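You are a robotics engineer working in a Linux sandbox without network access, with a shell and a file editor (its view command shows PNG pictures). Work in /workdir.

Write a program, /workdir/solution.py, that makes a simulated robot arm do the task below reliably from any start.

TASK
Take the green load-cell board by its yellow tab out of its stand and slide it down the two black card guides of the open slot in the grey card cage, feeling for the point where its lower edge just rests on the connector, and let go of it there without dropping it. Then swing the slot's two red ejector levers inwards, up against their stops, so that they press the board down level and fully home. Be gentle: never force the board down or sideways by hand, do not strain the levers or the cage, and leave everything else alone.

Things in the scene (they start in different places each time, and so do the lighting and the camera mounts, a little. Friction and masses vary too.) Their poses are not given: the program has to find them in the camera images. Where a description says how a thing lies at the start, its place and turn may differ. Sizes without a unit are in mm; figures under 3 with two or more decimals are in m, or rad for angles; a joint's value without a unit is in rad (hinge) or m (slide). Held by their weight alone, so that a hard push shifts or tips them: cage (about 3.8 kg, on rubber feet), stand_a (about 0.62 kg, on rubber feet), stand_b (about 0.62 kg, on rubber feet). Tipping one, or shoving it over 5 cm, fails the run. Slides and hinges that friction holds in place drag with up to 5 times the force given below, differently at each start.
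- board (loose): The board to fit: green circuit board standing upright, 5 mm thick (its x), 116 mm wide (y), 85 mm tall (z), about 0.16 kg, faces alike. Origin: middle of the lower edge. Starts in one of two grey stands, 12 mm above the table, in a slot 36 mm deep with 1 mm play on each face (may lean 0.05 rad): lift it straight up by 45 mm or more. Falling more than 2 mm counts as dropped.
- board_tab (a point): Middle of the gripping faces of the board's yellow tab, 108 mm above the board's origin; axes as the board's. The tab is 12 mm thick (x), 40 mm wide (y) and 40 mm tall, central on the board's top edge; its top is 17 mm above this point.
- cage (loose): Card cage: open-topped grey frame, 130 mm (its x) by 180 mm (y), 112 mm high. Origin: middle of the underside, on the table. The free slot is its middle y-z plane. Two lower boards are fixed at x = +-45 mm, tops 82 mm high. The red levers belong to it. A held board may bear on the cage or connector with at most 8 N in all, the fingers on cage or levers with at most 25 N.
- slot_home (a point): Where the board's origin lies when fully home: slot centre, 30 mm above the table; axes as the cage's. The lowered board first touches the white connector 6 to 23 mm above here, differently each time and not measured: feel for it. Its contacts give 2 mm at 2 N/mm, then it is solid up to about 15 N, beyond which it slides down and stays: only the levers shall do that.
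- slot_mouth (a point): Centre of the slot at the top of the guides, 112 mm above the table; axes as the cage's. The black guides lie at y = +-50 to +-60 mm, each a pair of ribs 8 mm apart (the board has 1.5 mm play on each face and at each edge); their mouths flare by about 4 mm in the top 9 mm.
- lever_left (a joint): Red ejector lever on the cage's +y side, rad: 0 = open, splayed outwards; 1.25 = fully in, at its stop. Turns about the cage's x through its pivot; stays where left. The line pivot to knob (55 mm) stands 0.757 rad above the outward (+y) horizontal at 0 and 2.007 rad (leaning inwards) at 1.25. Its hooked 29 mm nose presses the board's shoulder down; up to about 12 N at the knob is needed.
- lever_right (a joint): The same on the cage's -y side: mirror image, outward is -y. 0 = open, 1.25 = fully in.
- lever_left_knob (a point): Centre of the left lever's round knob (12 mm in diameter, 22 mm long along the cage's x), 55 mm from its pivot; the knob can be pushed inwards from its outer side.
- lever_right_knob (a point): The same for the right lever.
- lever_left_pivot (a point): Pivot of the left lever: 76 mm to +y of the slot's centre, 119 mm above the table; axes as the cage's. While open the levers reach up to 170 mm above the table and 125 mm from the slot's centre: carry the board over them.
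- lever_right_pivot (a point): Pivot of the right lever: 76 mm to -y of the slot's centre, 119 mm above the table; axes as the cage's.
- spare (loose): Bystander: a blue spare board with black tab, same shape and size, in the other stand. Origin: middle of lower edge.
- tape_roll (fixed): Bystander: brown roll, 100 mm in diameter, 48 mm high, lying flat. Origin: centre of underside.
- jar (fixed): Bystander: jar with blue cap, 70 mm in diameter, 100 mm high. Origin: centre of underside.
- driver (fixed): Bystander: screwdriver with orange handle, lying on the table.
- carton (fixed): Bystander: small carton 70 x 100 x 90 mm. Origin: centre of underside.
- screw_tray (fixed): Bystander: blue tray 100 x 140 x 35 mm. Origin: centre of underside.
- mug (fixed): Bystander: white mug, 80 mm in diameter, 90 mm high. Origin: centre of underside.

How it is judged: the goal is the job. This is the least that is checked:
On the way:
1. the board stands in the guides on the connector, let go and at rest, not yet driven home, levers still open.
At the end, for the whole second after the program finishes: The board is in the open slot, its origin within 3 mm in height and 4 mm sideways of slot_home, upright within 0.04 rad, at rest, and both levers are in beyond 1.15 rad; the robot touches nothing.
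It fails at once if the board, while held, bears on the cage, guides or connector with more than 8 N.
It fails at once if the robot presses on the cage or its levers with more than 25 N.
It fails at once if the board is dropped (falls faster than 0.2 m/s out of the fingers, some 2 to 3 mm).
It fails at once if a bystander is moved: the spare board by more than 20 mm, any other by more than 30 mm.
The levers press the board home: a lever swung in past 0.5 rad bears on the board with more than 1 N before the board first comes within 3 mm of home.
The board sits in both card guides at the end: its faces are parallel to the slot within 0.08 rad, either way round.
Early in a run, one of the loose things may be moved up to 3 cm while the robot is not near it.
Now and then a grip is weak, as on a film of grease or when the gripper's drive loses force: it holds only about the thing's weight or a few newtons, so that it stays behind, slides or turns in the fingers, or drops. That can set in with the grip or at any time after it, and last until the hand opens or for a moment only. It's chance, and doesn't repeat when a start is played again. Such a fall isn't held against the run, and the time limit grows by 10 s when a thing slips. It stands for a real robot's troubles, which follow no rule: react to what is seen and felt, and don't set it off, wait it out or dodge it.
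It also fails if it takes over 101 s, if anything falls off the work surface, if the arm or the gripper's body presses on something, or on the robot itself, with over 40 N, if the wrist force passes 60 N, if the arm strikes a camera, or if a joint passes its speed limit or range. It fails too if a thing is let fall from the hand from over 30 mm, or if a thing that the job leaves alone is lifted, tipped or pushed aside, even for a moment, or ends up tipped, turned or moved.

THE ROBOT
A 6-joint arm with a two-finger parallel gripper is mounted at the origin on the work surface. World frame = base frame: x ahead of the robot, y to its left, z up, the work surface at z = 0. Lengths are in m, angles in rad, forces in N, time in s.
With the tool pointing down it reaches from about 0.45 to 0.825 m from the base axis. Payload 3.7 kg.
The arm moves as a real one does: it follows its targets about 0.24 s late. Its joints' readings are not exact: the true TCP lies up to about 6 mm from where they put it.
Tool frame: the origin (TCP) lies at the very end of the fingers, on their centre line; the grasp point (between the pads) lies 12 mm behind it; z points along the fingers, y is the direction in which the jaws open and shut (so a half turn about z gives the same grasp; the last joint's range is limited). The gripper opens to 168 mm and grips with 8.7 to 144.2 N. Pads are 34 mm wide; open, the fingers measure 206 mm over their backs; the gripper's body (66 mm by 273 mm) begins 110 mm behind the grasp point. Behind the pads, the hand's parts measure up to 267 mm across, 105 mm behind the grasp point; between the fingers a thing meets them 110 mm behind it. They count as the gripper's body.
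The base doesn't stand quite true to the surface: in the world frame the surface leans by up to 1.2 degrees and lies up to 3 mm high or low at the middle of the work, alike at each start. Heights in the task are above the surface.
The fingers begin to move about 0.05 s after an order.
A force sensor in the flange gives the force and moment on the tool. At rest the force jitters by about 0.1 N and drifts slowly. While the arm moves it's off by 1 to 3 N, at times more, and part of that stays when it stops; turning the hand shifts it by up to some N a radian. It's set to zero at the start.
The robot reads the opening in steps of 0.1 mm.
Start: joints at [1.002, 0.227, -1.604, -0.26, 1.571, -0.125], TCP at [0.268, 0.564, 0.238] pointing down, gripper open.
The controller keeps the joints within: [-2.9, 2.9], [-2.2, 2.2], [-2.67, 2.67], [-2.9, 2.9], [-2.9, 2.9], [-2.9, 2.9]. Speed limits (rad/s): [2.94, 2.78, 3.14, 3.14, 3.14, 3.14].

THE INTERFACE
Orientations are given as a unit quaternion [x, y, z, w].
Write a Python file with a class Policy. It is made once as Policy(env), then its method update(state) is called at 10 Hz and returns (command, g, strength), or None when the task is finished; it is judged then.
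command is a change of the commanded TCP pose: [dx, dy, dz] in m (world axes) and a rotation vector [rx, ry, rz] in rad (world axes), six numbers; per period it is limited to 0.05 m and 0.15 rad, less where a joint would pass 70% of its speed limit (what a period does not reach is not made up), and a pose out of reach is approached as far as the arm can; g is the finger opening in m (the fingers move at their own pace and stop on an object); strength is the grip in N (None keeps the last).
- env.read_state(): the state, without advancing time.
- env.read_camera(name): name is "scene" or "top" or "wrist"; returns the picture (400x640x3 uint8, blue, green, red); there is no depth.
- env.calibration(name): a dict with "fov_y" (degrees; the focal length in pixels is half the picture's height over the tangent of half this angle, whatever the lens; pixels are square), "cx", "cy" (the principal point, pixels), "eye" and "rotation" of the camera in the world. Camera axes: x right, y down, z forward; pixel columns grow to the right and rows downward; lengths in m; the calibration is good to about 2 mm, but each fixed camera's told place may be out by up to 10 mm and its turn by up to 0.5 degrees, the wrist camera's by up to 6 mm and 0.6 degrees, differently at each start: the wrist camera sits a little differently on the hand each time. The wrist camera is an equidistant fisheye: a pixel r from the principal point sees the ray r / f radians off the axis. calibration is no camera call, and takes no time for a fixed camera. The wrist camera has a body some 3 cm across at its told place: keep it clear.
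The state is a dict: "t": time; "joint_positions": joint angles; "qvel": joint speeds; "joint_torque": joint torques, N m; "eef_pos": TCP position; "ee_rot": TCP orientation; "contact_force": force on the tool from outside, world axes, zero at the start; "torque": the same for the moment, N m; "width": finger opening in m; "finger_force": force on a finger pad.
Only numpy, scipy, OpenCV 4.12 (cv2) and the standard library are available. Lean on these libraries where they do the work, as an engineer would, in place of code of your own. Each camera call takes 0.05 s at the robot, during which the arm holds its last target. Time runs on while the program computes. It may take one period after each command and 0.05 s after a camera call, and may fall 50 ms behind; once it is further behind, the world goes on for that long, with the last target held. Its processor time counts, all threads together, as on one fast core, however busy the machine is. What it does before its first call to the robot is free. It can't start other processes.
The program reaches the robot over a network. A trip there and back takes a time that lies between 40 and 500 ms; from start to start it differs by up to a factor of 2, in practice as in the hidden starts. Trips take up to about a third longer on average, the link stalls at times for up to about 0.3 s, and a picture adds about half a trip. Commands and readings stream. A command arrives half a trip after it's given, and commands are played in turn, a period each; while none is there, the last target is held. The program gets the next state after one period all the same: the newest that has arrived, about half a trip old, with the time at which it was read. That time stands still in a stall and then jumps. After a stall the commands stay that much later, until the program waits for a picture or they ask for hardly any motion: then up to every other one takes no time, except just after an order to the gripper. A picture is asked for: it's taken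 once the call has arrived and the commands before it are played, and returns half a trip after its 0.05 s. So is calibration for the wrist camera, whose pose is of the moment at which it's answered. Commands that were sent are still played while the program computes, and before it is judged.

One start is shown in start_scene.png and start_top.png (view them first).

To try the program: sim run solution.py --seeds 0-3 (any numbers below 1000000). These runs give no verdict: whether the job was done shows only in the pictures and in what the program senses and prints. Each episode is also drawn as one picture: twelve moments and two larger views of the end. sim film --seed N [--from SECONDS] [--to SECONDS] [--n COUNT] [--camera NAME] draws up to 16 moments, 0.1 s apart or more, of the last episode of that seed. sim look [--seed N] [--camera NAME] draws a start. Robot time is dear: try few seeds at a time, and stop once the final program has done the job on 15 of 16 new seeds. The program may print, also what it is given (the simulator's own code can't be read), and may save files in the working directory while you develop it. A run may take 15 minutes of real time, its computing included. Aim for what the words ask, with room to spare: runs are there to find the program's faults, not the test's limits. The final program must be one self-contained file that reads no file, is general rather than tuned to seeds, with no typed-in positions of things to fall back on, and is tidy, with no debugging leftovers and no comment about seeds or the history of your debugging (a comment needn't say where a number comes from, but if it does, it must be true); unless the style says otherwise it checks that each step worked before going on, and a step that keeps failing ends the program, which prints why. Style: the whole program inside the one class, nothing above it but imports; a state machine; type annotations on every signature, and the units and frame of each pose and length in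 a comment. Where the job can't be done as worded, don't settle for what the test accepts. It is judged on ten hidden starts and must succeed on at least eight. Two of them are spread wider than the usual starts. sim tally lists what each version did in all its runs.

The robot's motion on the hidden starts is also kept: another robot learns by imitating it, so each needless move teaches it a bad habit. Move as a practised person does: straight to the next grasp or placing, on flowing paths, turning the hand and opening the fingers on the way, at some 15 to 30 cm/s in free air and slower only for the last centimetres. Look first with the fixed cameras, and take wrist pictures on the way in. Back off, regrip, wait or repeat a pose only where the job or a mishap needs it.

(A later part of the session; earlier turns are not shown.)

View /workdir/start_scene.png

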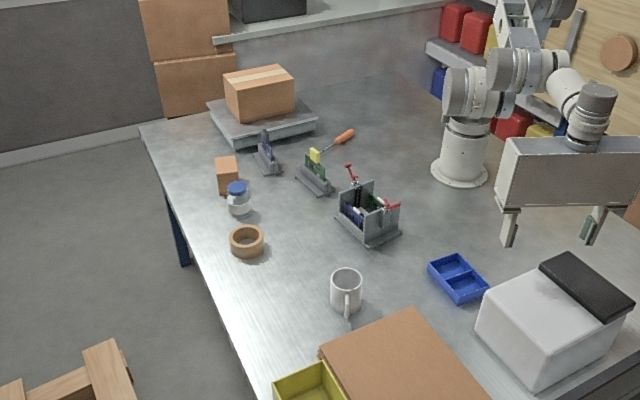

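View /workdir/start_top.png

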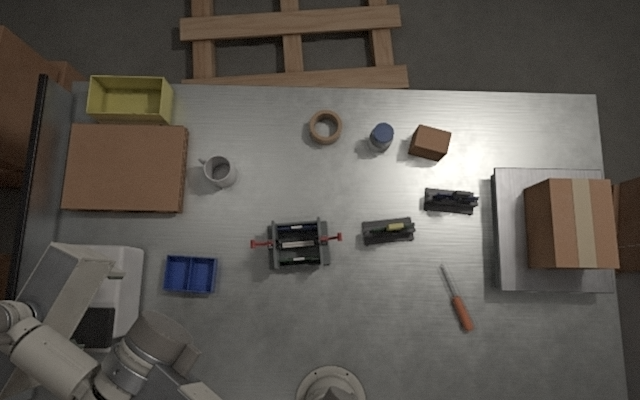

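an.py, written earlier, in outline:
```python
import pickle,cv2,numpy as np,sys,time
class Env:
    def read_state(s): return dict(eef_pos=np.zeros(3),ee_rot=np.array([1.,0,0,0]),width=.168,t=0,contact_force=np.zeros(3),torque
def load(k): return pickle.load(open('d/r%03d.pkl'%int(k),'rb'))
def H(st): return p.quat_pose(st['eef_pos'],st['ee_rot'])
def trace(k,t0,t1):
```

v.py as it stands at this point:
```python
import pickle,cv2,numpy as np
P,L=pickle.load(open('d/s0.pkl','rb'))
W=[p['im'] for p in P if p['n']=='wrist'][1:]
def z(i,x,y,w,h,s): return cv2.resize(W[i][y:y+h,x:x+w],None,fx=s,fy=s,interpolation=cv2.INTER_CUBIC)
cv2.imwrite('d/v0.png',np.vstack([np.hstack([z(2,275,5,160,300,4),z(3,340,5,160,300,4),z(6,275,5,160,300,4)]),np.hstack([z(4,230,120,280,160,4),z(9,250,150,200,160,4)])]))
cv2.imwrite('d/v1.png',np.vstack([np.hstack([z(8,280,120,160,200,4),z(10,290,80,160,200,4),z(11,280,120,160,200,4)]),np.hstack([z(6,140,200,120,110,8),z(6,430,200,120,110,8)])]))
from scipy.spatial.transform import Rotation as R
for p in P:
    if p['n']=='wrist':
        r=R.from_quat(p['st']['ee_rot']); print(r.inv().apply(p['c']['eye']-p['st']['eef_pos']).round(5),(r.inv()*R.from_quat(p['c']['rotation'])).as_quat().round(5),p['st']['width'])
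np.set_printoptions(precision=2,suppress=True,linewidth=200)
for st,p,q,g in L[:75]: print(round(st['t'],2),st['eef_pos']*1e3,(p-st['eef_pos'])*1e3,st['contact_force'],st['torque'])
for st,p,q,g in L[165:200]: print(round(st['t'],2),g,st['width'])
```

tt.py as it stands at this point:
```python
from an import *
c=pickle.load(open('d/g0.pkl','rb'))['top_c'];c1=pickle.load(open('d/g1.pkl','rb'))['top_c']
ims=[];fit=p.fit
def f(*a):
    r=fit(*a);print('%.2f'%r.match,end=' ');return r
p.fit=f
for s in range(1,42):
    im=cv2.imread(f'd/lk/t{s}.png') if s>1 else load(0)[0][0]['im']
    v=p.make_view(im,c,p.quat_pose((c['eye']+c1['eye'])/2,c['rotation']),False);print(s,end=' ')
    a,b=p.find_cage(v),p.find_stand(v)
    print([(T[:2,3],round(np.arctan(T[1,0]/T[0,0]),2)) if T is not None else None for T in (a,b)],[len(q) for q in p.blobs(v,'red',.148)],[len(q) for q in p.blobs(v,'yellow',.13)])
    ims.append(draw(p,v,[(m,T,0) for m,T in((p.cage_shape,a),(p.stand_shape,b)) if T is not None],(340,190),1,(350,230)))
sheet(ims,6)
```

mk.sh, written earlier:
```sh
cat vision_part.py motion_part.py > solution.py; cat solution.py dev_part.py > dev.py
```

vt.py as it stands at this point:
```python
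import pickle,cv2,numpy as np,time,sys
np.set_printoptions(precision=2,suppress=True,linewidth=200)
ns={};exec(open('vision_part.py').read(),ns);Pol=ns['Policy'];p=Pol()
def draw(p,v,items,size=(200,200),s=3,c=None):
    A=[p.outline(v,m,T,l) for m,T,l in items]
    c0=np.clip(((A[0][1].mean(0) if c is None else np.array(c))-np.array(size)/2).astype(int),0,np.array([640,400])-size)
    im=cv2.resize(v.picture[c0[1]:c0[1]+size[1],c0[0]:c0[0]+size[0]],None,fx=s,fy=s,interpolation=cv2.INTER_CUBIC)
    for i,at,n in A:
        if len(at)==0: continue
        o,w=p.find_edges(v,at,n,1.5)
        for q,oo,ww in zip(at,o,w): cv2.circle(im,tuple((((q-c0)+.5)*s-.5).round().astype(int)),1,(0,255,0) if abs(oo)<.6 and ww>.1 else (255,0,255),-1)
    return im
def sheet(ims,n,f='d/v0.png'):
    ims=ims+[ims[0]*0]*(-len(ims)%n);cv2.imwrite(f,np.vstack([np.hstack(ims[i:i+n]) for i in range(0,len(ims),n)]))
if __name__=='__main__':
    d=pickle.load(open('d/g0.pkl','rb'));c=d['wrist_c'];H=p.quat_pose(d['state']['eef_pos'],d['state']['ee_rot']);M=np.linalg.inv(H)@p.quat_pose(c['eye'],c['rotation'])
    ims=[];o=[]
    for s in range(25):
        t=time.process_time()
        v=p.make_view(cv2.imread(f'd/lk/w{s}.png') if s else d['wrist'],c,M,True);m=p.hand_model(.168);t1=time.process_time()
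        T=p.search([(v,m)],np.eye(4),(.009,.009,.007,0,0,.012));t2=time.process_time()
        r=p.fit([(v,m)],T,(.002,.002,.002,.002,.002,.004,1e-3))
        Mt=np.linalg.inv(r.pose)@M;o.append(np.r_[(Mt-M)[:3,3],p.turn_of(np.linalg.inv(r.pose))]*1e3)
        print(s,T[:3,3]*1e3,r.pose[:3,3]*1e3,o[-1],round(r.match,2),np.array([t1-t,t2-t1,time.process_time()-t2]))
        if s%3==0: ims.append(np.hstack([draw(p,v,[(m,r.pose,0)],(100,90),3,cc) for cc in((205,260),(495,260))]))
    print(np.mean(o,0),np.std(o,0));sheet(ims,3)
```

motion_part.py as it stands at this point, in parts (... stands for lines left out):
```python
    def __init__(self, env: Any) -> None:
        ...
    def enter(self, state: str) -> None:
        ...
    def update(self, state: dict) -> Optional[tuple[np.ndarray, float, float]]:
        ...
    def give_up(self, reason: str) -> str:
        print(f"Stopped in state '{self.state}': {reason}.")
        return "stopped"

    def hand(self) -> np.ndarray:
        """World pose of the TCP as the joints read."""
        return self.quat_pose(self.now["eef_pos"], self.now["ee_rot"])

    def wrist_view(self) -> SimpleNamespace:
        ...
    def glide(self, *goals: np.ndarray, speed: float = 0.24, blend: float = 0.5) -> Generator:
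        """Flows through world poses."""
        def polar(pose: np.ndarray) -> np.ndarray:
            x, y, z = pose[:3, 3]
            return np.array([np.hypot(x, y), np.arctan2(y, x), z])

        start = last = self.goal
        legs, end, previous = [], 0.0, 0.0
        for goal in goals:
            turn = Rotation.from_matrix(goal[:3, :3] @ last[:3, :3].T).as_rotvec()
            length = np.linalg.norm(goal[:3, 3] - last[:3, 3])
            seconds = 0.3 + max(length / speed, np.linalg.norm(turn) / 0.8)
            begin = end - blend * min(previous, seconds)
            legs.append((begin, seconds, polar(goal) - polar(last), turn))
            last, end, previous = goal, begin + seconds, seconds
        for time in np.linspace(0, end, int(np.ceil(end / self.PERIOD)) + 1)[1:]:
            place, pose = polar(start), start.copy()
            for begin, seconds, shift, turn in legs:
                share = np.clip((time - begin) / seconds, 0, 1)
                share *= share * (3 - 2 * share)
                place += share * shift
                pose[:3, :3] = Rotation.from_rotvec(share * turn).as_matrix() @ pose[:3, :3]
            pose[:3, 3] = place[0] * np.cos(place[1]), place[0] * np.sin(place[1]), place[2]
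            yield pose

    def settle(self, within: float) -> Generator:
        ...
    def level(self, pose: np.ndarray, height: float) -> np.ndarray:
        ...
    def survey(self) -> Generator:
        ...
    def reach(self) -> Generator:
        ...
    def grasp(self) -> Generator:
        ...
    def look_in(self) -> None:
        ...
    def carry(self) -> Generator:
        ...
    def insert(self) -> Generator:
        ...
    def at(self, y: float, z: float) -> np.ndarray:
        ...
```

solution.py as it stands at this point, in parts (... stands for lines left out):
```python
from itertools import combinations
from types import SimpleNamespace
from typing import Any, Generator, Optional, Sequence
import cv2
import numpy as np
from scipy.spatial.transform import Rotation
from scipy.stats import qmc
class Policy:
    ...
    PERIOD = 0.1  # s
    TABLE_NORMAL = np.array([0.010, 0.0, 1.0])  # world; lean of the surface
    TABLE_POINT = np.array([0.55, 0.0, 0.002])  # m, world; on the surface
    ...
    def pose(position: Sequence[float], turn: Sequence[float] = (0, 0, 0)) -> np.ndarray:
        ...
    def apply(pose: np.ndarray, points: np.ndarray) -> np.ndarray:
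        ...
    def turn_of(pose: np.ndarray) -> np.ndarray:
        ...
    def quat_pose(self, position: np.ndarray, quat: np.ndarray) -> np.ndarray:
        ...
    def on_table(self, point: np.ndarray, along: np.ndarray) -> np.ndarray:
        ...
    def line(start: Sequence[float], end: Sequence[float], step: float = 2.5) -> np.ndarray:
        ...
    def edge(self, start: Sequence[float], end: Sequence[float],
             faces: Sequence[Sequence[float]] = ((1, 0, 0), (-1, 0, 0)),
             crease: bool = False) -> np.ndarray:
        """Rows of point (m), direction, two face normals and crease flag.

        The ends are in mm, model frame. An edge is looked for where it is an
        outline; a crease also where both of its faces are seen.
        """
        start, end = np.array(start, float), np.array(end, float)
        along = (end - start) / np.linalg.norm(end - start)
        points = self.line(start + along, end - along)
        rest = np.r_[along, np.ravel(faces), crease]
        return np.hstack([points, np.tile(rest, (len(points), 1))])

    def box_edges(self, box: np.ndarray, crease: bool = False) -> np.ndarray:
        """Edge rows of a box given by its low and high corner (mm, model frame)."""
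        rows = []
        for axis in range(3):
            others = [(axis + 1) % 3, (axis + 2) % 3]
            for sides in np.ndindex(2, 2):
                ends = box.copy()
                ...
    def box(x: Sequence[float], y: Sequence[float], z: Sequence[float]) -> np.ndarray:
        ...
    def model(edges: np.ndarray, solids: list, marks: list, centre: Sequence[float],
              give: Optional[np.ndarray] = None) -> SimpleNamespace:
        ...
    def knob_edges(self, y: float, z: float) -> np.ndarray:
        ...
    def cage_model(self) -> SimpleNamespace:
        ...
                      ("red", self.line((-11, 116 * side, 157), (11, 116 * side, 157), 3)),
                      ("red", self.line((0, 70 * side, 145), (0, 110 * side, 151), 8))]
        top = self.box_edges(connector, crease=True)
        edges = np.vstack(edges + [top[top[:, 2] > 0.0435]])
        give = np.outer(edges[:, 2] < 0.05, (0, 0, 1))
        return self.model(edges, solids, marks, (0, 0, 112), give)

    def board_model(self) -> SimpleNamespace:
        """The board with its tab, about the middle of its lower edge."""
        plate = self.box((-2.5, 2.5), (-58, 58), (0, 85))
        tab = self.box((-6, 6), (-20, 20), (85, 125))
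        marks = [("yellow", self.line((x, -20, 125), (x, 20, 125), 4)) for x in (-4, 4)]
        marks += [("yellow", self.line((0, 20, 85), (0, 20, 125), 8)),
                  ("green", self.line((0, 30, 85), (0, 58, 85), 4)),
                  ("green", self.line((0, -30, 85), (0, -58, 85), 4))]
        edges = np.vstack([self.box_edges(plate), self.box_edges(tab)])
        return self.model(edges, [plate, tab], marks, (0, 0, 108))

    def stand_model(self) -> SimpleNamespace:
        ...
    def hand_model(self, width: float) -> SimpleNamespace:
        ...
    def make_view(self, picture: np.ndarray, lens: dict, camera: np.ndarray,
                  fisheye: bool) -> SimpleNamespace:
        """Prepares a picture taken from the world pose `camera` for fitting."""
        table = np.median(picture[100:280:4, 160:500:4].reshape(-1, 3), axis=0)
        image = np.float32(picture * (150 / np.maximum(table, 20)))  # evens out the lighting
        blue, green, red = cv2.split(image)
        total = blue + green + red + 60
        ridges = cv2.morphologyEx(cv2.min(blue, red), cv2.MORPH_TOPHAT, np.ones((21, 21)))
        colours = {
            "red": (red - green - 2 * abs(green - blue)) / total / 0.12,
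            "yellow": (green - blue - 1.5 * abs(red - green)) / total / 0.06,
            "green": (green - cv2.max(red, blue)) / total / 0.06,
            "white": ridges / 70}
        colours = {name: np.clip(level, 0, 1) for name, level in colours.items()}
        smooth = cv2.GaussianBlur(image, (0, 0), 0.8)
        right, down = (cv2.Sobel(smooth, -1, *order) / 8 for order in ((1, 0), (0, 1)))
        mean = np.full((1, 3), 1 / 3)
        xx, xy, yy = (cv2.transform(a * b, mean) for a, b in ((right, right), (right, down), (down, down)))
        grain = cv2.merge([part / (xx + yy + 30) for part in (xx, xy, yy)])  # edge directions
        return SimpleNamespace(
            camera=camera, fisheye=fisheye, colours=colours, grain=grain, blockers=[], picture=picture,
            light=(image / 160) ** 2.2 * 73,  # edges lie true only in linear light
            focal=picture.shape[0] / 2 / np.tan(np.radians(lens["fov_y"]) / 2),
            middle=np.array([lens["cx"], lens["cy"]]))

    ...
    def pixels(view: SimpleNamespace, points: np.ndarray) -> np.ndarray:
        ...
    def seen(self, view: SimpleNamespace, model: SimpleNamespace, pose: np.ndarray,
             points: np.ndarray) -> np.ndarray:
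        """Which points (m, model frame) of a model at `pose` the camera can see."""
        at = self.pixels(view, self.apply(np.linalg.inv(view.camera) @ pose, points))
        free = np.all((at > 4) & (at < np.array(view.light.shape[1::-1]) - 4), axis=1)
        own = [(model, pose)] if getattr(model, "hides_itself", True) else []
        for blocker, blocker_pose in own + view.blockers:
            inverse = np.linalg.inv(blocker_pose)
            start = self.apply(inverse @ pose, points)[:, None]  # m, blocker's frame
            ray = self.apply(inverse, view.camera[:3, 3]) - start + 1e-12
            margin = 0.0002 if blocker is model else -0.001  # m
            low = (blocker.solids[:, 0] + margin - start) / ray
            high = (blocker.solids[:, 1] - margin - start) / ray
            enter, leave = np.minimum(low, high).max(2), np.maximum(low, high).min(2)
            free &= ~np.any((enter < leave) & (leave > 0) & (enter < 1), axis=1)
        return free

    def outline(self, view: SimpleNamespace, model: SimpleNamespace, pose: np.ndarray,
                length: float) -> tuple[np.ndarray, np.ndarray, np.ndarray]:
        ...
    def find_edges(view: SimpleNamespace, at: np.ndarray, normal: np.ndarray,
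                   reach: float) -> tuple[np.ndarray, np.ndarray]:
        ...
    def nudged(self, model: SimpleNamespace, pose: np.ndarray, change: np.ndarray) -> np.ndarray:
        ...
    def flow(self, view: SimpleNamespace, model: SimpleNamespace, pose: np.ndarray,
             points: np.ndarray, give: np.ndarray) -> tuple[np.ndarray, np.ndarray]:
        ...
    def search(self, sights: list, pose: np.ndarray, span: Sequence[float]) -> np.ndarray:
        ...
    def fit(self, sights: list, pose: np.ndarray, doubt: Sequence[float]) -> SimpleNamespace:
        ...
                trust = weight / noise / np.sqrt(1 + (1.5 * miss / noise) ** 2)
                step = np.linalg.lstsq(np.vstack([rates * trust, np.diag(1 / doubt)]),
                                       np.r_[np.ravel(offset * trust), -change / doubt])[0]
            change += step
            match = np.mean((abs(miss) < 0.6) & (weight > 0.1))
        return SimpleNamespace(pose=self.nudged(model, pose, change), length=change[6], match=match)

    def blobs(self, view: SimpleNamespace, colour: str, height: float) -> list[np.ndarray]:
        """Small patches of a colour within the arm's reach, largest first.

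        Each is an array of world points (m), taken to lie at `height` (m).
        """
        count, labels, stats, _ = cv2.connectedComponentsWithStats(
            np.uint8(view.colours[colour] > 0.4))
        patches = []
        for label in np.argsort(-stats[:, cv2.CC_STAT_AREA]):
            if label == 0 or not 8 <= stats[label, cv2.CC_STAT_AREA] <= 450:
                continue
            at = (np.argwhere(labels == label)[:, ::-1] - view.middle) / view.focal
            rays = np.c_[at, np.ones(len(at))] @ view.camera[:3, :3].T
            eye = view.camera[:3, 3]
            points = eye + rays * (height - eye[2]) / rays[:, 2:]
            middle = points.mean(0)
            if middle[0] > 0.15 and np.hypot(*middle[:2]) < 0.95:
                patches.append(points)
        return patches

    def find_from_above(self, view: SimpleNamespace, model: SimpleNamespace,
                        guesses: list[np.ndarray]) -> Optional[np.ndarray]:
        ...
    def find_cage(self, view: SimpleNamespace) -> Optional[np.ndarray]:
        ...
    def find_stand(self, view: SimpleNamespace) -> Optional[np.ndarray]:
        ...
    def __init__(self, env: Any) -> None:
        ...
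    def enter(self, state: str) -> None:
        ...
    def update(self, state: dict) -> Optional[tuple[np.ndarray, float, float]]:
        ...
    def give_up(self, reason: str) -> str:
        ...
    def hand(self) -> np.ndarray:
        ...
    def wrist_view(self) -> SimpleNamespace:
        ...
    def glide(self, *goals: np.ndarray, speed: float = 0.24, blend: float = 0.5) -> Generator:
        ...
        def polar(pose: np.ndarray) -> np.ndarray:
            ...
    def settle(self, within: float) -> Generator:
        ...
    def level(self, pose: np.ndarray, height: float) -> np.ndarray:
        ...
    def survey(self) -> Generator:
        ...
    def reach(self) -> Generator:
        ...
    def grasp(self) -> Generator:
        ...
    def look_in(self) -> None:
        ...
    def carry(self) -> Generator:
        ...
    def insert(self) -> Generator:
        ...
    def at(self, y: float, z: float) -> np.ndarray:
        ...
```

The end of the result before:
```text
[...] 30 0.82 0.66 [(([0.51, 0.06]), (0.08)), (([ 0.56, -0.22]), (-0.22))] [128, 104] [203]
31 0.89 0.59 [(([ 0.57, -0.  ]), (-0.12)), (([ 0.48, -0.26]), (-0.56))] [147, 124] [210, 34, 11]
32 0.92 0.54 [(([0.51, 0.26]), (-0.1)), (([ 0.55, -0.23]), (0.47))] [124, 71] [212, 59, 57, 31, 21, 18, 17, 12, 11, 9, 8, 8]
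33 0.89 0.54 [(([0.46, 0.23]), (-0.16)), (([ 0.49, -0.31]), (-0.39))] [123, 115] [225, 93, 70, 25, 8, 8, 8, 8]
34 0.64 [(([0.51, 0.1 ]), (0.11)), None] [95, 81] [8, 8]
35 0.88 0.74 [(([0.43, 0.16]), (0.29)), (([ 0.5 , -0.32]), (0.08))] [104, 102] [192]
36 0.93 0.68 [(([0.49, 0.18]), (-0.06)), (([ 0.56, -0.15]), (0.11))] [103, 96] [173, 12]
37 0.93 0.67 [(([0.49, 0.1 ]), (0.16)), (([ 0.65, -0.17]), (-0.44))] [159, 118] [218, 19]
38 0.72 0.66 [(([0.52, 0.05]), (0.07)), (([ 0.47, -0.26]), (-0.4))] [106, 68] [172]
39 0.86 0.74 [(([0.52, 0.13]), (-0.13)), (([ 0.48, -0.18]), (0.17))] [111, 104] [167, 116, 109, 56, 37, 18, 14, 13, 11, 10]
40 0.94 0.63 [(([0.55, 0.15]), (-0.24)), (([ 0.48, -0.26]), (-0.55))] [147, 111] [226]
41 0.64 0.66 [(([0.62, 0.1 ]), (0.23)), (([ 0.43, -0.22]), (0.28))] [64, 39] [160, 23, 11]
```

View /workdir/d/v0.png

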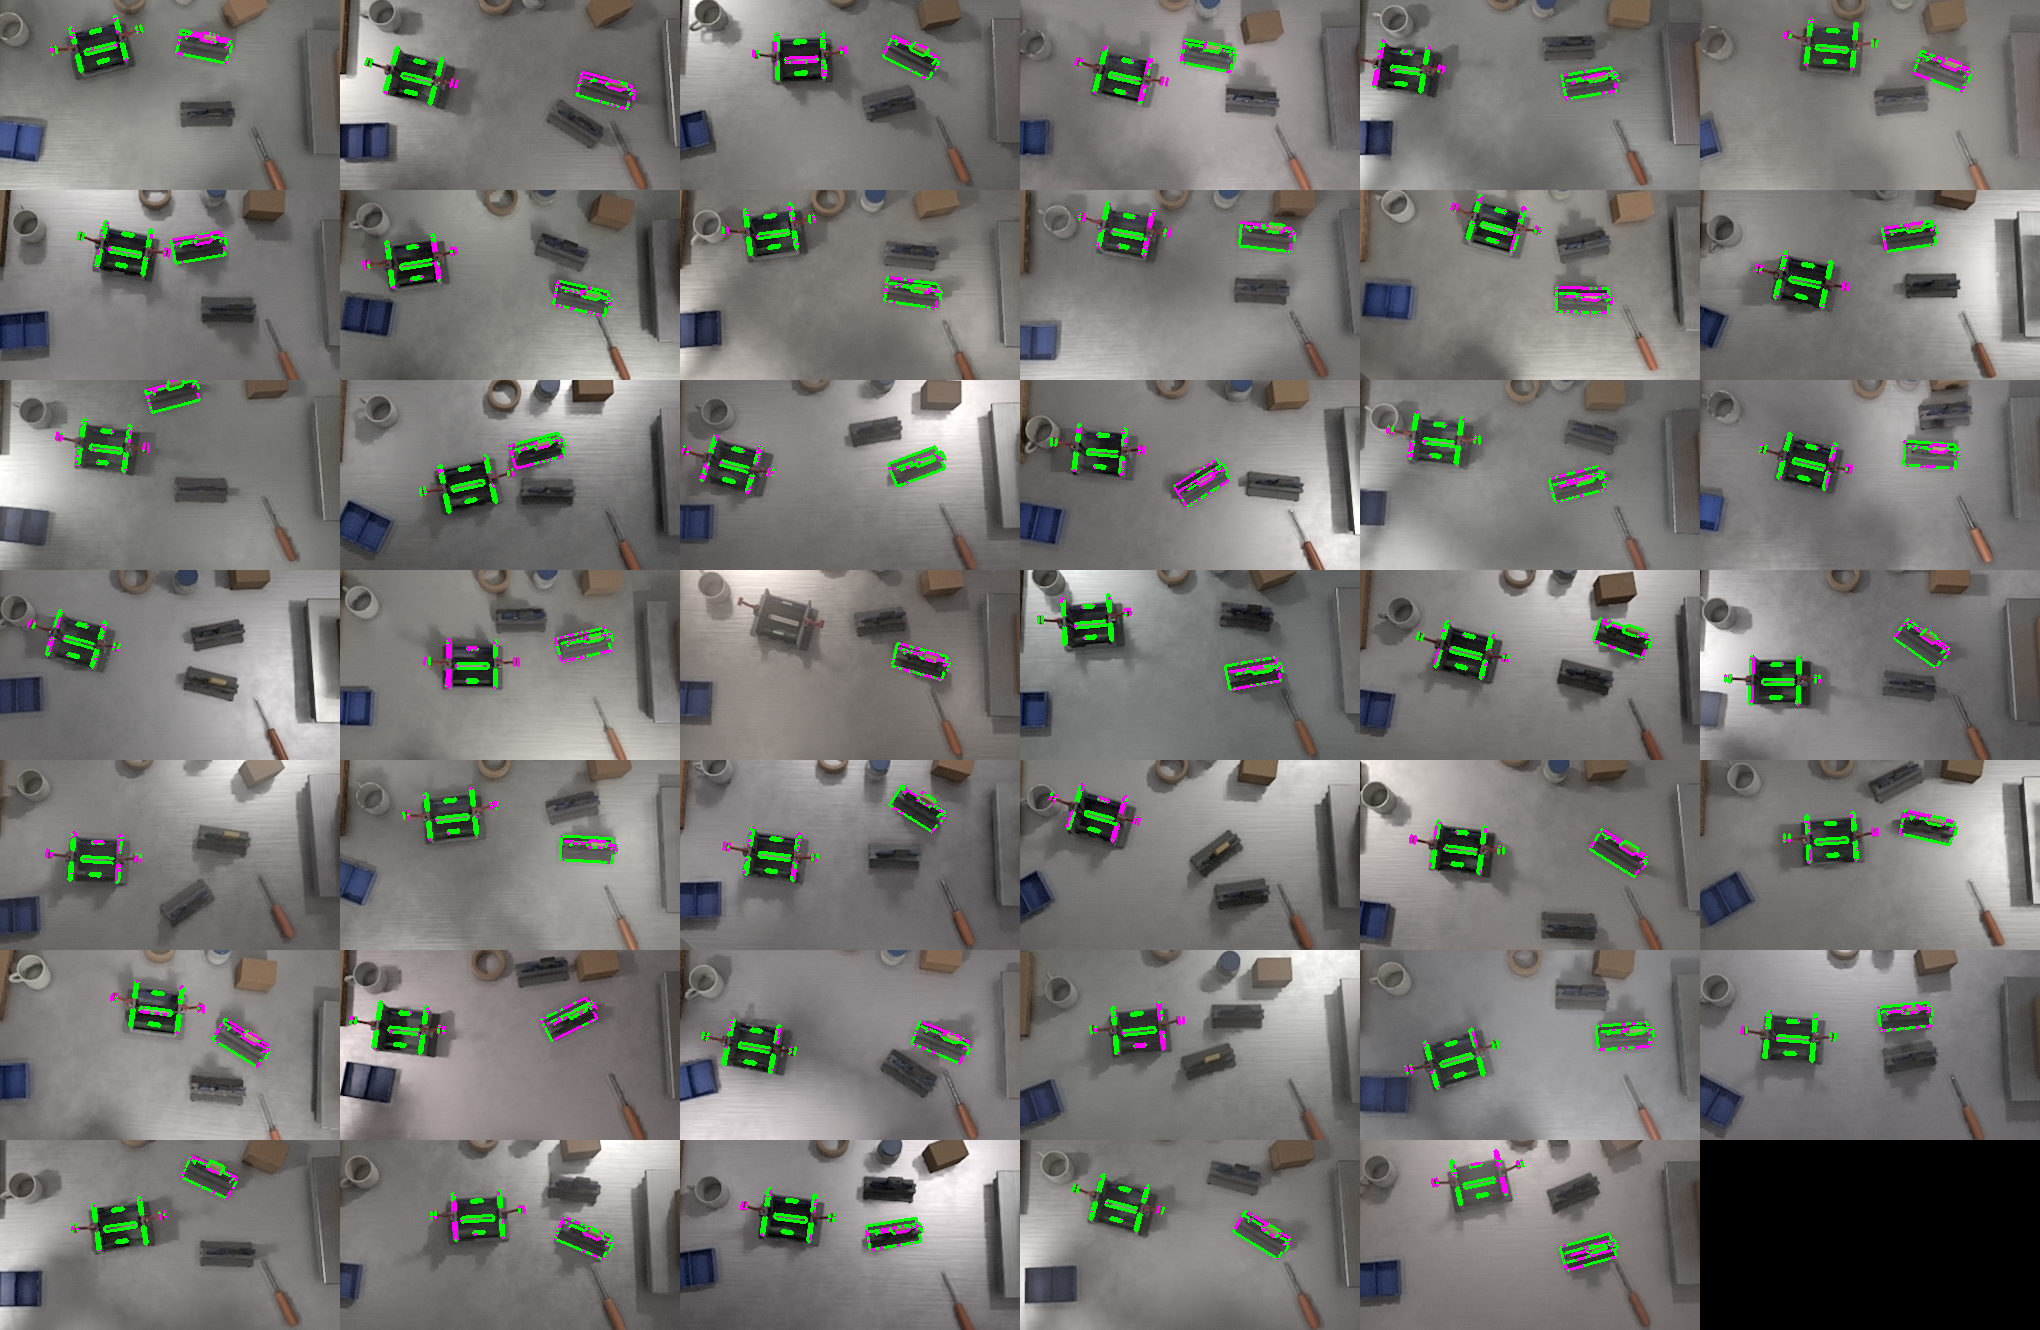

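```bash
cd /workdir; cat > v.py <<'E'
from an import *
def nm(s):
    im=cv2.imread(f'd/lk/t{s}.png');t=np.median(im[100:280:4,160:500:4].reshape(-1,3),axis=0);return im*(150/t),t
O=[]
for s,(x,y) in {19:(218,681-570),25:(231,833-760),28:(1218-1020,848-760),34:(1213-1020,1059-950)}.items():
    im,t=nm(s);print(s,t,im[135+y-1:135+y+2,180+x-2:180+x+3].mean((0,1)))
for s in (19,25,28,34,21,41): O.append(cv2.resize(nm(s)[0][130:330,180:500].clip(0,255).astype(np.uint8),None,fx=2,fy=2))
sheet(O,3)
im,t=nm(21);print(im[165:169,239:243].reshape(-1,3),im[186:192,318:322].reshape(-1,3).mean(0))
E
python3 v.py
```

View /workdir/d/v0.png

```text
19 [119. 119. 120.] [122.18 156.55 174.42]
25 [123. 125. 127.] [131.14 160.24 174.09]
28 [122. 124. 125.] [ 98.11 122.82 135.52]
34 [118. 121. 121.] [ 90.51 114.21 124.88]
[[132.74 134.62 158.4 ]
 [132.74 134.62 160.8 ]
 [122.12 124.36 150.  ]
 [179.2  179.49 196.8 ]
 [136.73 139.74 164.4 ]
 [136.73 138.46 164.4 ]
 [124.78 126.92 152.4 ]
 [157.96 158.97 178.8 ]
 [134.07 137.18 160.8 ]
 [128.76 130.77 156.  ]
 [118.14 120.51 144.  ]
 [114.16 116.67 138.  ]
 [128.76 130.77 152.4 ]
 [119.47 123.08 145.2 ]
 [167.26 167.95 186.  ]
 [169.91 170.51 186.  ]] [106.91 107.64 141.15]
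```

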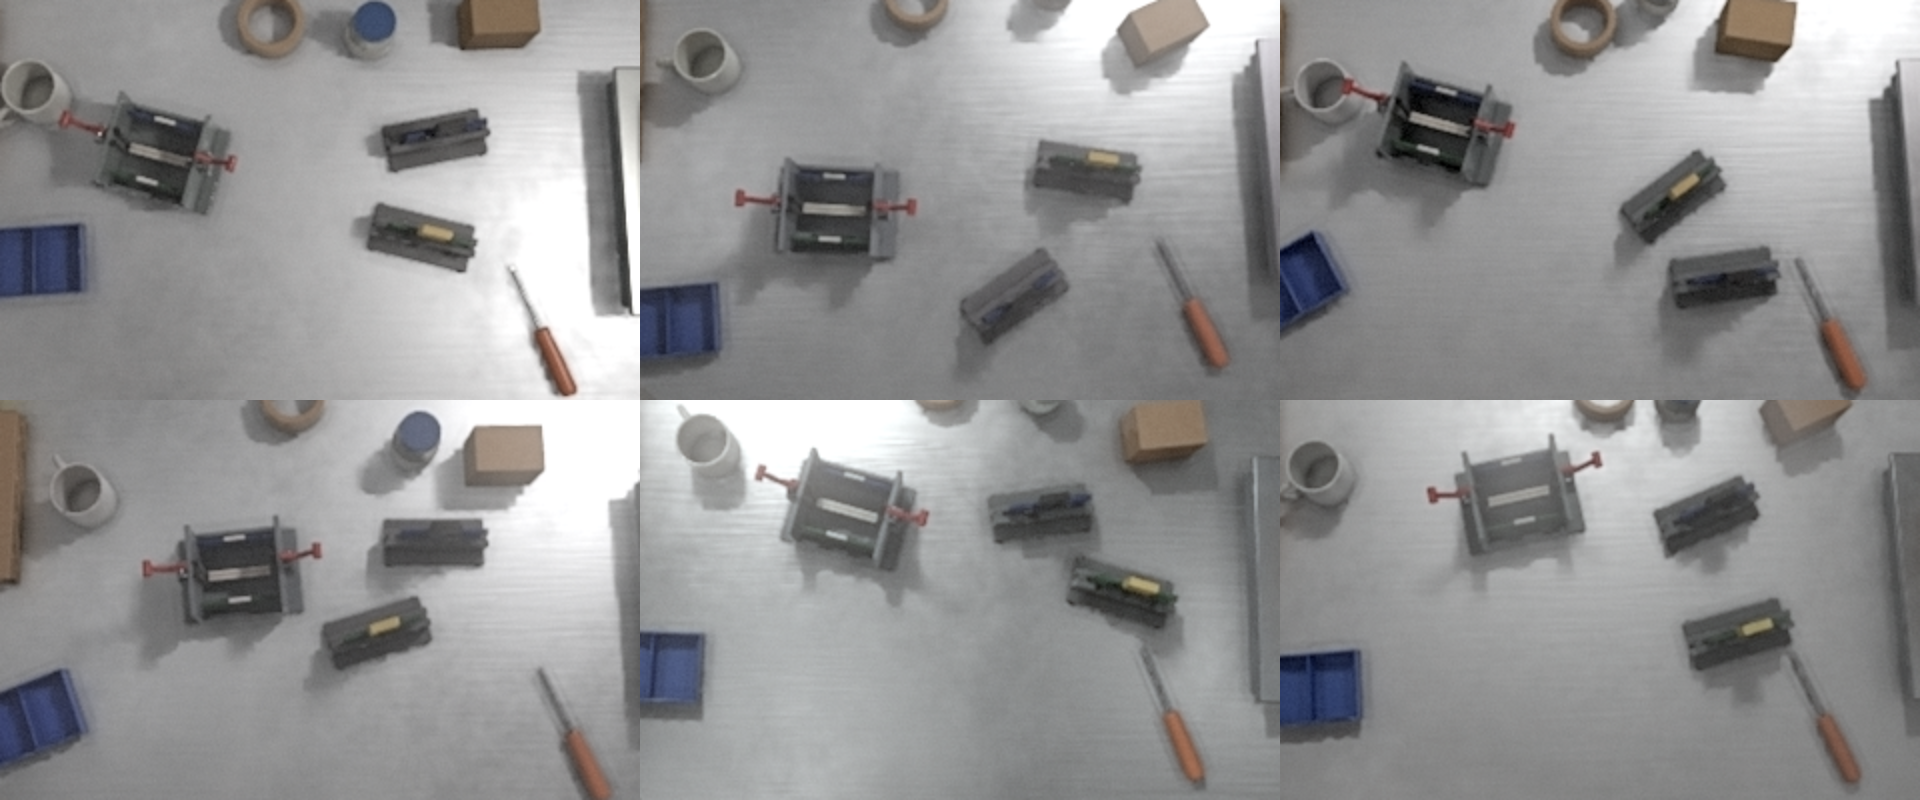

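```bash
cd /workdir; for s in $(seq 2 41); do f=$(sim look --seed $s --camera scene | awk '{print $2}'); mv $f d/lk/s$s.png; done
python3 - <<'E'
s=open('vision_part.py').read()
s=s.replace("        total = blue + green + red + 60\n","")
s=s.replace('''(red - green - 2 * abs(green - blue)) / total / 0.12''','''(red - green - 1.5 * abs(green - blue)) / 45''')
s=s.replace('''(green - blue - 1.5 * abs(red - green)) / total / 0.06''','''(green - blue - 0.7 * abs(red - green)) / 30''')
s=s.replace('''(green - cv2.max(red, blue)) / total / 0.06''','''(green - cv2.max(red, blue)) / 15''')
s=s.replace("view.colours[colour] > 0.4","view.colours[colour] > 0.3")
a=s.index('    def blobs(')
s=s[:a]+'''    def patches(self, view: SimpleNamespace, colour: str, height: float) -> list[np.ndarray]:
        """Small patches of a colour within the arm's reach, strongest first.

        Each is an array of world points (m), taken to lie at `height` (m).
        """
        level = view.colours[colour]
        _, labels, stats, _ = cv2.connectedComponentsWithStats(np.uint8(level > 0.3))
        area, eye = stats[:, cv2.CC_STAT_AREA], view.camera[:3, 3]
        strength = np.bincount(labels.ravel(), level.ravel() ** 2)
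        patches = []
        for label in np.argsort(-strength)[:40]:
            if 15 <= area[label] <= 600:
                at = (np.argwhere(labels == label)[:, ::-1] - view.middle) / view.focal
                rays = np.c_[at, np.ones(len(at))] @ view.camera[:3, :3].T
                points = eye + rays * (height - eye[2]) / rays[:, 2:]
                if points[:, 0].mean() > 0.15 and np.hypot(*points.mean(0)[:2]) < 0.9:
                    patches.append(points)
        return patches

    def find(self, view: SimpleNamespace, model: SimpleNamespace,
             guesses: list[np.ndarray]) -> Optional[np.ndarray]:
        """The world pose, near one of the guessed world poses, that fits a fixed view."""
        sights = [(view, model)]
        for guess in guesses:
            near = self.search(sights, guess, (0.02, 0.02, 0, 0, 0, 0.35))
            found = self.fit(sights, near, (0.003, 0.003, 0.003, 1e-4, 1e-4, 0.03, 0.004))
            if found.match > 0.45:
                return self.on_table(self.apply(found.pose, model.centre), found.pose[:3, 1])
        return None

    def find_cage(self, view: SimpleNamespace) -> Optional[np.ndarray]:
        """World pose of the cage, which lies between two red levers."""
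        levers = [patch.mean(0) for patch in self.patches(view, "red", 0.148)[:6]]
        guesses = [self.on_table((a + b) / 2, a - b) for a, b in combinations(levers, 2)
                   if 0.16 < np.linalg.norm(a - b) < 0.25]
        return self.find(view, self.cage_shape, guesses[:4])

    def find_stand(self, view: SimpleNamespace) -> Optional[np.ndarray]:
        """World pose of the stand that holds the board with the yellow tab."""
        guesses = []
        for patch in self.patches(view, "yellow", 0.122)[:2]:
            along = np.linalg.svd(patch - patch.mean(0), full_matrices=False)[2][0]
            guess = self.on_table(patch.mean(0), along)
            guesses += [guess @ self.pose((0, 0, 0), (0, 0, yaw)) for yaw in (0, 0.6, -0.6)]
        return self.find(view, self.stand_shape, guesses)
'''
open('vision_part.py','w').write(s)
E
sh mk.sh; cat > tt.py <<'E'
from an import *
G=[pickle.load(open(f'd/g{i}.pkl','rb')) for i in (0,1)]
ims=[];fit=p.fit
def f(*a):
    r=fit(*a);print('%.2f'%r.match,end=' ');return r
p.fit=f
for s in range(2,42):
  print(s,end=' ')
  for n in('top','scene'):
    c=G[0][n+'_c'];im=cv2.imread(f'd/lk/{n[0]}{s}.png')
    v=p.make_view(im,c,p.quat_pose((c['eye']+G[1][n+'_c']['eye'])/2,c['rotation']),False)
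    a,b=p.find_cage(v),p.find_stand(v)
    print([(T[:2,3],round(np.arctan(T[1,0]/T[0,0]),2)) if T is not None else None for T in (a,b)],end=' | ')
  print()
E
python3 tt.py | sed 's/np.float64//g;s/array//g;s/[()]//g'
```

```text
2 0.94 0.53 [[0.52, 0.22], -0.24, [ 0.49, -0.33], -0.26] | 0.77 0.68 [[0.5 , 0.26], -0.3, [ 0.47, -0.26], -0.35] | 
3 0.90 0.70 [[0.58, 0.1 ], 0.04, [ 0.59, -0.23], -0.46] | 0.67 0.72 [[0.55, 0.13], 0.02, [ 0.56, -0.17], -0.49] | 
4 0.80 0.77 [[0.52, 0.14], -0.22, [ 0.59, -0.1 ], -0.19] | 0.42 0.62 0.68 [[0.56, 0.17], -0.26, [ 0.63, -0.07], -0.25] | 
5 0.91 0.74 [[0.54, 0.31], -0.12, [ 0.51, -0.22], 0.17] | 0.66 0.82 [[0.52, 0.33], -0.14, [ 0.49, -0.18], 0.1] | 
6 0.92 0.62 [[0.61, 0.07], -0.08, [ 0.55, -0.26], -0.36] | 0.89 0.66 [[0.62, 0.05], -0.09, [ 0.57, -0.27], -0.31] | 
7 0.93 0.62 [[0.57, 0.08], -0.18, [ 0.59, -0.13], 0.18] | 0.85 0.56 [[0.55, 0.11], -0.15, [ 0.58, -0.1 ], -0.25] | 
8 0.89 0.73 [[0.53, 0.23], 0.16, [ 0.44, -0.26], -0.22] | 0.75 [None, [ 0.45, -0.23], -0.22] | 
9 0.88 0.69 [[0.62, 0.18], 0.15, [ 0.45, -0.23], -0.14] | 0.81 0.81 [[0.64, 0.19], 0.13, [ 0.48, -0.2 ], -0.15] | 
10 0.88 0.58 [[0.62, 0.14], -0.17, [ 0.62, -0.28], -0.11] | 0.79 0.73 [[0.6 , 0.18], -0.25, [ 0.58, -0.22], -0.21] | 
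11 0.82 0.66 [[0.64, 0.05], -0.27, [ 0.43, -0.2 ], -0.02] | 0.85 0.89 [[0.6 , 0.06], -0.29, [ 0.38, -0.19], -0.08] | 
12 0.90 0.79 [[0.48, 0.14], -0.2, [ 0.62, -0.17], 0.16] | 0.67 0.92 [[0.45, 0.15], -0.25, [ 0.6 , -0.15], 0.14] | 
13 0.88 0.69 [[0.55, 0.14], -0.12, [ 0.72, -0.06], 0.28] | 0.84 0.76 [[0.53, 0.13], -0.14, [ 0.71, -0.06], 0.23] | 
14 0.91 0.62 [[0.44, 0.07], 0.22, [ 0.55, -0.13], 0.27] | 0.79 0.67 [[0.45, 0.08], 0.18, [ 0.55, -0.11], 0.2] | 
15 0.80 0.82 [[0.49, 0.28], -0.24, [ 0.5 , -0.25], 0.36] | 0.78 0.52 [[0.52, 0.3 ], -0.29, [ 0.52, -0.23], -0.29] | 
16 0.83 0.60 [[0.53, 0.21], -0.08, [ 0.45, -0.08], 0.56] | 0.64 0.50 [[0.54, 0.21], -0.11, [ 0.46, -0.06], 0.05] | 
17 0.87 0.69 [[0.57, 0.22], -0.1, [ 0.45, -0.19], 0.26] | 0.73 0.41 0.76 [[0.55, 0.25], -0.08, [ 0.45, -0.14], 0.26] | 
18 0.82 0.76 [[0.5 , 0.13], -0.22, [ 0.54, -0.23], -0.06] | 0.70 0.69 [[0.49, 0.13], -0.24, [ 0.53, -0.21], -0.09] | 
19 0.85 0.72 [[0.54, 0.22], -0.25, [ 0.42, -0.17], -0.23] | 0.67 0.41 0.48 [[0.54, 0.22], -0.27, [ 0.76, -0.23], 0.58] | 
20 0.68 0.63 [[0.47, 0.06], -0.0, [ 0.54, -0.27], 0.23] | 0.59 0.81 [[0.45, 0.06], 0.01, [ 0.52, -0.26], 0.2] | 
21 0.84 0.54 [[0.6 , 0.15], -0.26, [ 0.49, -0.25], -0.26] | 0.90 0.70 [[0.55, 0.12], -0.23, [ 0.45, -0.29], -0.26] | 
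22 0.93 0.62 [[0.59, 0.24], 0.1, [ 0.45, -0.23], 0.19] | 0.89 0.78 [[0.55, 0.24], 0.07, [ 0.4 , -0.22], 0.13] | 
23 0.84 0.67 [[0.5 , 0.14], -0.24, [ 0.56, -0.32], -0.34] | 0.80 0.76 [[0.5 , 0.15], -0.23, [ 0.57, -0.29], -0.33] | 
24 0.83 0.69 [[0.42, 0.22], 0.01, [ 0.54, -0.2 ], -0.62] | 0.65 0.77 [[0.41, 0.24], -0.06, [ 0.52, -0.18], -0.66] | 
25 0.65 0.71 [[0.46, 0.17], -0.05, [ 0.52, -0.21], -0.14] | 0.62 0.74 [[0.45, 0.18], -0.08, [ 0.49, -0.18], -0.21] | 
26 0.93 0.84 [[0.58, 0.12], 0.12, [ 0.49, -0.28], -0.05] | 0.64 0.72 [[0.59, 0.18], 0.07, [ 0.5 , -0.19], -0.08] | 
27 0.83 0.75 [[0.47, 0.17], -0.11, [ 0.62, -0.25], -0.57] | 0.78 0.72 [[0.46, 0.21], -0.13, [ 0.61, -0.19], -0.54] | 
28 0.82 0.73 [[0.58, 0.22], -0.26, [ 0.48, -0.13], 0.64] | 0.86 0.56 [[0.59, 0.21], -0.33, [ 0.49, -0.12], 0.01] | 
29 0.85 0.65 [[0.48, 0.15], -0.11, [ 0.48, -0.31], -0.56] | 0.71 0.79 [[0.5 , 0.17], -0.12, [ 0.5 , -0.26], -0.59] | 
30 0.83 0.67 [[0.51, 0.06], 0.08, [ 0.56, -0.22], -0.22] | 0.65 0.48 [[0.5 , 0.11], -0.0, [ 0.74, -0.21], -0.48] | 
31 0.89 0.59 [[ 0.57, -0.  ], -0.12, [ 0.48, -0.26], -0.56] | 0.81 0.71 [[0.59, 0.  ], -0.02, [ 0.53, -0.25], -0.44] | 
32 0.90 0.52 [[0.51, 0.26], -0.1, [ 0.55, -0.22], 0.49] | 0.81 0.42 0.75 [[0.5 , 0.29], -0.11, [ 0.56, -0.17], 0.48] | 
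33 0.89 0.58 [[0.46, 0.23], -0.16, [ 0.49, -0.31], -0.39] | 0.75 0.37 0.31 0.36 0.74 [[0.43, 0.25], -0.16, [ 0.46, -0.25], -0.38] | 
34 0.77 0.68 [[0.51, 0.1 ], 0.11, [ 0.43, -0.1 ], 0.3] | 0.85 0.72 [[0.52, 0.13], 0.07, [ 0.42, -0.07], 0.21] | 
35 0.90 0.76 [[0.43, 0.16], 0.29, [ 0.5 , -0.32], 0.08] | 0.86 0.85 [[0.42, 0.16], 0.26, [ 0.5, -0.3], 0.04] | 
36 0.92 0.69 [[0.49, 0.18], -0.06, [ 0.56, -0.15], 0.11] | 0.63 0.80 [[0.5 , 0.17], -0.04, [ 0.59, -0.15], 0.13] | 
37 0.95 0.67 [[0.49, 0.1 ], 0.16, [ 0.65, -0.17], -0.44] | 0.78 0.77 [[0.5 , 0.08], 0.11, [ 0.65, -0.19], -0.47] | 
38 0.80 0.65 [[0.52, 0.05], 0.08, [ 0.47, -0.26], -0.4] | 0.67 0.79 [[0.53, 0.05], 0.09, [ 0.49, -0.25], -0.4] | 
39 0.86 0.77 [[0.52, 0.13], -0.13, [ 0.48, -0.18], 0.17] | 0.74 0.42 0.38 0.50 [[0.5 , 0.13], -0.12, [ 0.71, -0.26], -1.42] | 
40 0.94 0.64 [[0.55, 0.15], -0.24, [ 0.48, -0.26], -0.55] | 0.70 0.78 [[0.56, 0.19], -0.28, [ 0.48, -0.2 ], -0.56] | 
41 0.84 0.67 [[0.63, 0.1 ], 0.23, [ 0.43, -0.22], 0.28] | 0.64 0.71 [[0.61, 0.11], 0.16, [ 0.4 , -0.19], 0.22] |
```

```bash
cd /workdir; python3 - <<'E'
s=open('vision_part.py').read()
s=s.replace("if found.match > 0.45:","if found.match > view.good_match:")
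s=s.replace("np.vstack([self.box_edges(plate), self.box_edges(tab)])","np.vstack([self.box_edges(plate), self.box_edges(tab), *ends])")
s=s.replace('''        edges = np.vstack([self.box_edges(plate), self.box_edges(tab), *ends])''','''        # Seen edge-on, only the short cross edges tell where the board is along itself.
        ends = [self.edge((-half, y, z), (half, y, z), ((0, y, 0), (0, 0, up)), True, 0.7)
                for half, y, z, up in ((2.5, 58, 85, 1), (2.5, 58, 0, -1), (2.5, -58, 85, 1),
                                       (6, 20, 125, 1), (6, 20, 85, -1), (6, -20, 125, 1))]
        edges = np.vstack([self.box_edges(plate), self.box_edges(tab), *ends])''')
s=s.replace("crease: bool = False) -> np.ndarray:\n        \"\"\"Rows","crease: bool = False, step: float = 2.5) -> np.ndarray:\n        \"\"\"Rows").replace("self.line(start + along, end - along)","self.line(start + along, end - along, step)")
s=s.replace('''    def board_model(''','''    def lever_model(self, side: int) -> SimpleNamespace:
        """The knob of the lever on the +y (1) or -y (-1) side, fully in; cage frame."""
        y, z = 52.8 * side, 168.8  # mm
        marks = [("red", self.line((x, y, z), (x + 6, y, z), 1)) for x in (-11, 5)]
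        return self.model(self.knob_edges(y, z), [], marks, (0, 76 * side, 119))

    def board_model(''')
s=s.replace("leave = np.minimum(low, high).max(2), np.maximum(low, high).min(2)","leave = np.minimum(low, high).max(2), np.maximum(low, high).min(2)")
open('vision_part.py','w').write(s)
E
cat > motion_part.py <<'E'

    # ------------------------------------------------------------ robot access

    def __init__(self, env: Any) -> None:
        self.env = env
        self.cage_shape, self.stand_shape = self.cage_model(), self.stand_model()
        self.board_shape = self.board_model()
        # Tool in the board's frame: jaws across the tab, tips 6 mm above the shoulders.
        self.grip = self.pose((0, 0, 0.091), np.array([1, 1, 0]) * np.pi / np.sqrt(2))
        self.held = np.linalg.inv(self.grip)  # board in the tool frame
        self.now = env.read_state()
        self.goal = self.hand()  # commanded TCP pose
        self.opening, self.strength = self.now["width"], 15.0  # m, N
        self.visits: dict[str, int] = {}
        self.enter("survey")

    def enter(self, state: str) -> None:
        self.state = state
        self.visits[state] = self.visits.get(state, 0) + 1
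        self.steps = getattr(self, state)() if state not in ("done", "stopped") else None

    def update(self, state: dict) -> Optional[tuple[np.ndarray, float, float]]:
        self.now = state
        while self.steps is not None:
            try:
                goal = next(self.steps)
            except StopIteration as finished:
                self.enter(finished.value)
                continue
            command = np.r_[goal[:3, 3] - self.goal[:3, 3],
                            Rotation.from_matrix(goal[:3, :3] @ self.goal[:3, :3].T).as_rotvec()]
            self.goal = goal
            return command, self.opening, self.strength
        return None

    def give_up(self, reason: str) -> str:
        print(f"Stopped in state '{self.state}': {reason}.")
        return "stopped"

    def hand(self) -> np.ndarray:
        """World pose of the TCP as the joints read."""
        return self.quat_pose(self.now["eef_pos"], self.now["ee_rot"])

    def wrist_view(self) -> SimpleNamespace:
        picture = self.env.read_camera("wrist")
        self.now = self.env.read_state()
        view = self.make_view(picture, self.lens, self.hand() @ self.mount, True)
        view.blockers = [(self.hand_model(self.now["width"]), self.hand())]
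        return view

    def glide(self, *goals: np.ndarray, speed: float = 0.28, blend: float = 0.5) -> Generator:
        """Flows through world poses."""
        def polar(pose: np.ndarray) -> np.ndarray:
            x, y, z = pose[:3, 3]
            return np.array([np.hypot(x, y), np.arctan2(y, x), z])

        def ramped(time: float, ramp: float) -> float:
            part = np.clip(time / ramp, 0, 1)
            return ramp * part ** 3 * (1 - part / 2) + max(time - ramp, 0)

        start = last = self.goal
        legs, end, previous = [], 0.0, 0.0
        for goal in goals:
            turn = Rotation.from_matrix(goal[:3, :3] @ last[:3, :3].T).as_rotvec()
            length = np.linalg.norm(goal[:3, 3] - last[:3, 3])
            cruise = max(length / speed, np.linalg.norm(turn) / 1.0, 0.25)
            ramp = min(cruise, 0.6)
            begin = end - blend * min(previous, cruise + ramp)
            legs.append((begin, cruise, ramp, polar(goal) - polar(last), turn))
            last, end, previous = goal, begin + cruise + ramp, cruise + ramp
        for time in np.linspace(0, end, int(np.ceil(end / self.PERIOD)) + 1)[1:]:
            place, pose = polar(start), start.copy()
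            for begin, cruise, ramp, shift, turn in legs:
                share = (ramped(time - begin, ramp) - ramped(time - begin - cruise, ramp)) / cruise
                place += share * shift
                pose[:3, :3] = Rotation.from_rotvec(share * turn).as_matrix() @ pose[:3, :3]
            pose[:3, 3] = place[0] * np.cos(place[1]), place[0] * np.sin(place[1]), place[2]
            yield pose

    def settle(self, within: float) -> Generator:
        for _ in range(12):
            before = self.now
            yield self.goal
            moved = np.linalg.norm(self.now["eef_pos"] - before["eef_pos"])
            away = np.linalg.norm(self.now["eef_pos"] - self.goal[:3, 3])
            if self.now["t"] > before["t"] and moved < within and away < 0.0012 + within:
                return

    # ------------------------------------------------------------------ states

    def survey(self) -> Generator:
        lens = self.env.calibration("top")
        view = self.make_view(self.env.read_camera("top"), lens, self.quat_pose(lens["eye"], lens["rotation"]), False)
        view.good_match = 0.45
        self.lens = self.env.calibration("wrist")
        self.mount = np.linalg.inv(self.hand()) @ self.quat_pose(self.lens["eye"], self.lens["rotation"])
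        self.first = (self.make_view(self.env.read_camera("wrist"), self.lens, self.mount, True), self.hand_model(self.now["width"]))
        self.cage, self.stand = (self.on_table(T[:3, 3], T[:3, 1] * np.sign(T[1, 1])) for T in (self.find_cage(view), self.find_stand(view)))
        return "reach"
        yield

    def reach(self) -> Generator:
        self.opening = 0.05
        over = self.stand @ self.pose((0, 0, 0.012 + 0.075)) @ self.grip
        high = over.copy()
        high[2, 3] = 0.22
        yield from self.glide(high, over, blend=1.0)
        yield from self.settle(0.001)
        view = self.wrist_view()
        view.camera = self.mount
        s = [self.first, (view, view.blockers[0][0])]
        blockers, view.blockers = view.blockers, []
        r = self.fit(s, self.search(s, np.eye(4), (.009, .009, .007, 0, 0, .012)), (.002, .002, .002, .002, .002, .004, 1e-3))
        self.mount = np.linalg.inv(r.pose) @ self.mount
        view.camera, view.blockers = self.hand() @ self.mount, blockers
        s = [(view, self.stand_shape)]
        self.stand = self.fit(s, self.search(s, self.stand, (.05, .05, .004, 0, 0, .12)), (.003, .003, .003, .005, .005, .02, .003)).pose
        return "grasp"

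    def grasp(self) -> Generator:
        board = self.stand @ self.pose((0, 0, 0.012))
        self.opening = 0.032
        yield from self.glide(board @ self.pose((0, 0, 0.055)) @ self.grip, board @ self.grip, speed=0.12, blend=0.7)
        yield from self.settle(0.001)
        self.wrist_view()
        self.opening = 0.0
        for _ in range(4):
            yield self.goal
        self.wrist_view()
        return "carry"

    def look_in(self) -> bool:
        view = self.wrist_view()
        hand = self.hand()
        r = self.fit([(view, self.board_shape)], hand @ self.held, (.0005, .001, .001, .006, .005, .004, 1e-4))
        self.held = np.linalg.inv(hand) @ r.pose
        view.blockers.append((self.board_shape, r.pose))
        s = [(view, self.cage_shape)]
        r = self.fit(s, self.search(s, self.cage, (.05, .05, .004, 0, 0, .12)), (.003, .003, .003, .005, .005, .02, .005))
        self.cage = r.pose
        return r.match > 0.4

    def carry(self) -> Generator:
        up = self.stand @ self.pose((0, 0, 0.2)) @ self.grip
        over = self.cage @ self.pose((0, 0, 0.2)) @ self.grip
        yield from self.glide(up, over, speed=0.25, blend=0.4)
        yield from self.settle(0.001)
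        if not self.look_in():
            return self.give_up("no cage")
        tool = np.linalg.inv(self.held)
        yield from self.glide(self.cage @ self.pose((0, 0, 0.18)) @ tool, self.cage @ self.pose((0, 0, 0.12)) @ tool, speed=0.12, blend=0.5)
        yield from self.settle(0.0003)
        self.look_in()
        return "insert"

    def insert(self) -> Generator:
        tool = np.linalg.inv(self.held)
        bias = self.pose(self.goal[:3, 3] - self.now["eef_pos"])
        yield from self.glide(bias @ self.cage @ self.pose((0, 0, 0.116)) @ tool)
        yield from self.settle(0.0003)
        self.wrist_view()
        zero = self.now["contact_force"]
        z = 0.116
        while z > 0.03:
            f = (self.now["contact_force"] - zero) @ self.cage[:3, :3]
            if f[2] > (1.6 if z < .06 or z > .1 else 3) or np.hypot(*f[:2]) > 4:
                break
            z -= 0.00025 if z > 0.107 else np.clip(min(0.107 - z, z - 0.057) * 0.3, 0.0003, 0.003)
            yield bias @ self.cage @ self.pose((0, 0, z)) @ tool
        for _ in range(8):
            yield self.goal
        self.wrist_view()
        if z > 0.06:
            return self.give_up("blocked")
        self.opening = 0.03
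        for _ in range(3):
            yield self.goal
        self.wrist_view()
        yield from self.glide(self.at(0, 0.195))
        self.opening = 0
        for side in (1, -1):
            yield from self.glide(self.at(side * 0.146, 0.195), self.at(side * 0.146, 0.145), blend=0.3)
            yield from self.settle(0.001)
            zero = self.now["contact_force"]
            q = -0.1
            while q < 1.4:
                f = (self.now["contact_force"] - zero) @ self.cage[:3, :3]
                if np.linalg.norm(f) > 15:
                    break
                q += 0.03 if q < 1.1 else 0.006
                a = 0.757 + q
                yield self.at(side * (0.076 + 0.055 * np.cos(a) + 0.023), 0.119 + 0.055 * np.sin(a) - np.interp(q, (0, 0.9), (0.012, 0.005)))
            print("lever", side, q)
            for _ in range(4):
                yield self.goal
            self.wrist_view()
            yield from self.glide(self.at(side * 0.085, 0.17), self.at(side * 0.085, 0.195))
        yield from self.settle(0.001)
        self.wrist_view()
        return "done"

    def at(self, y: float, z: float) -> np.ndarray:
        pose = self.cage @ self.pose((0, y, z))
        pose[:3, :3] = pose[:3, :3] @ self.grip[:3, :3]
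        return pose
E
sh mk.sh; sim run dev.py --seeds 1; python3 an.py 1; python3 an.py 1 12 60 | cut -c1-150
```

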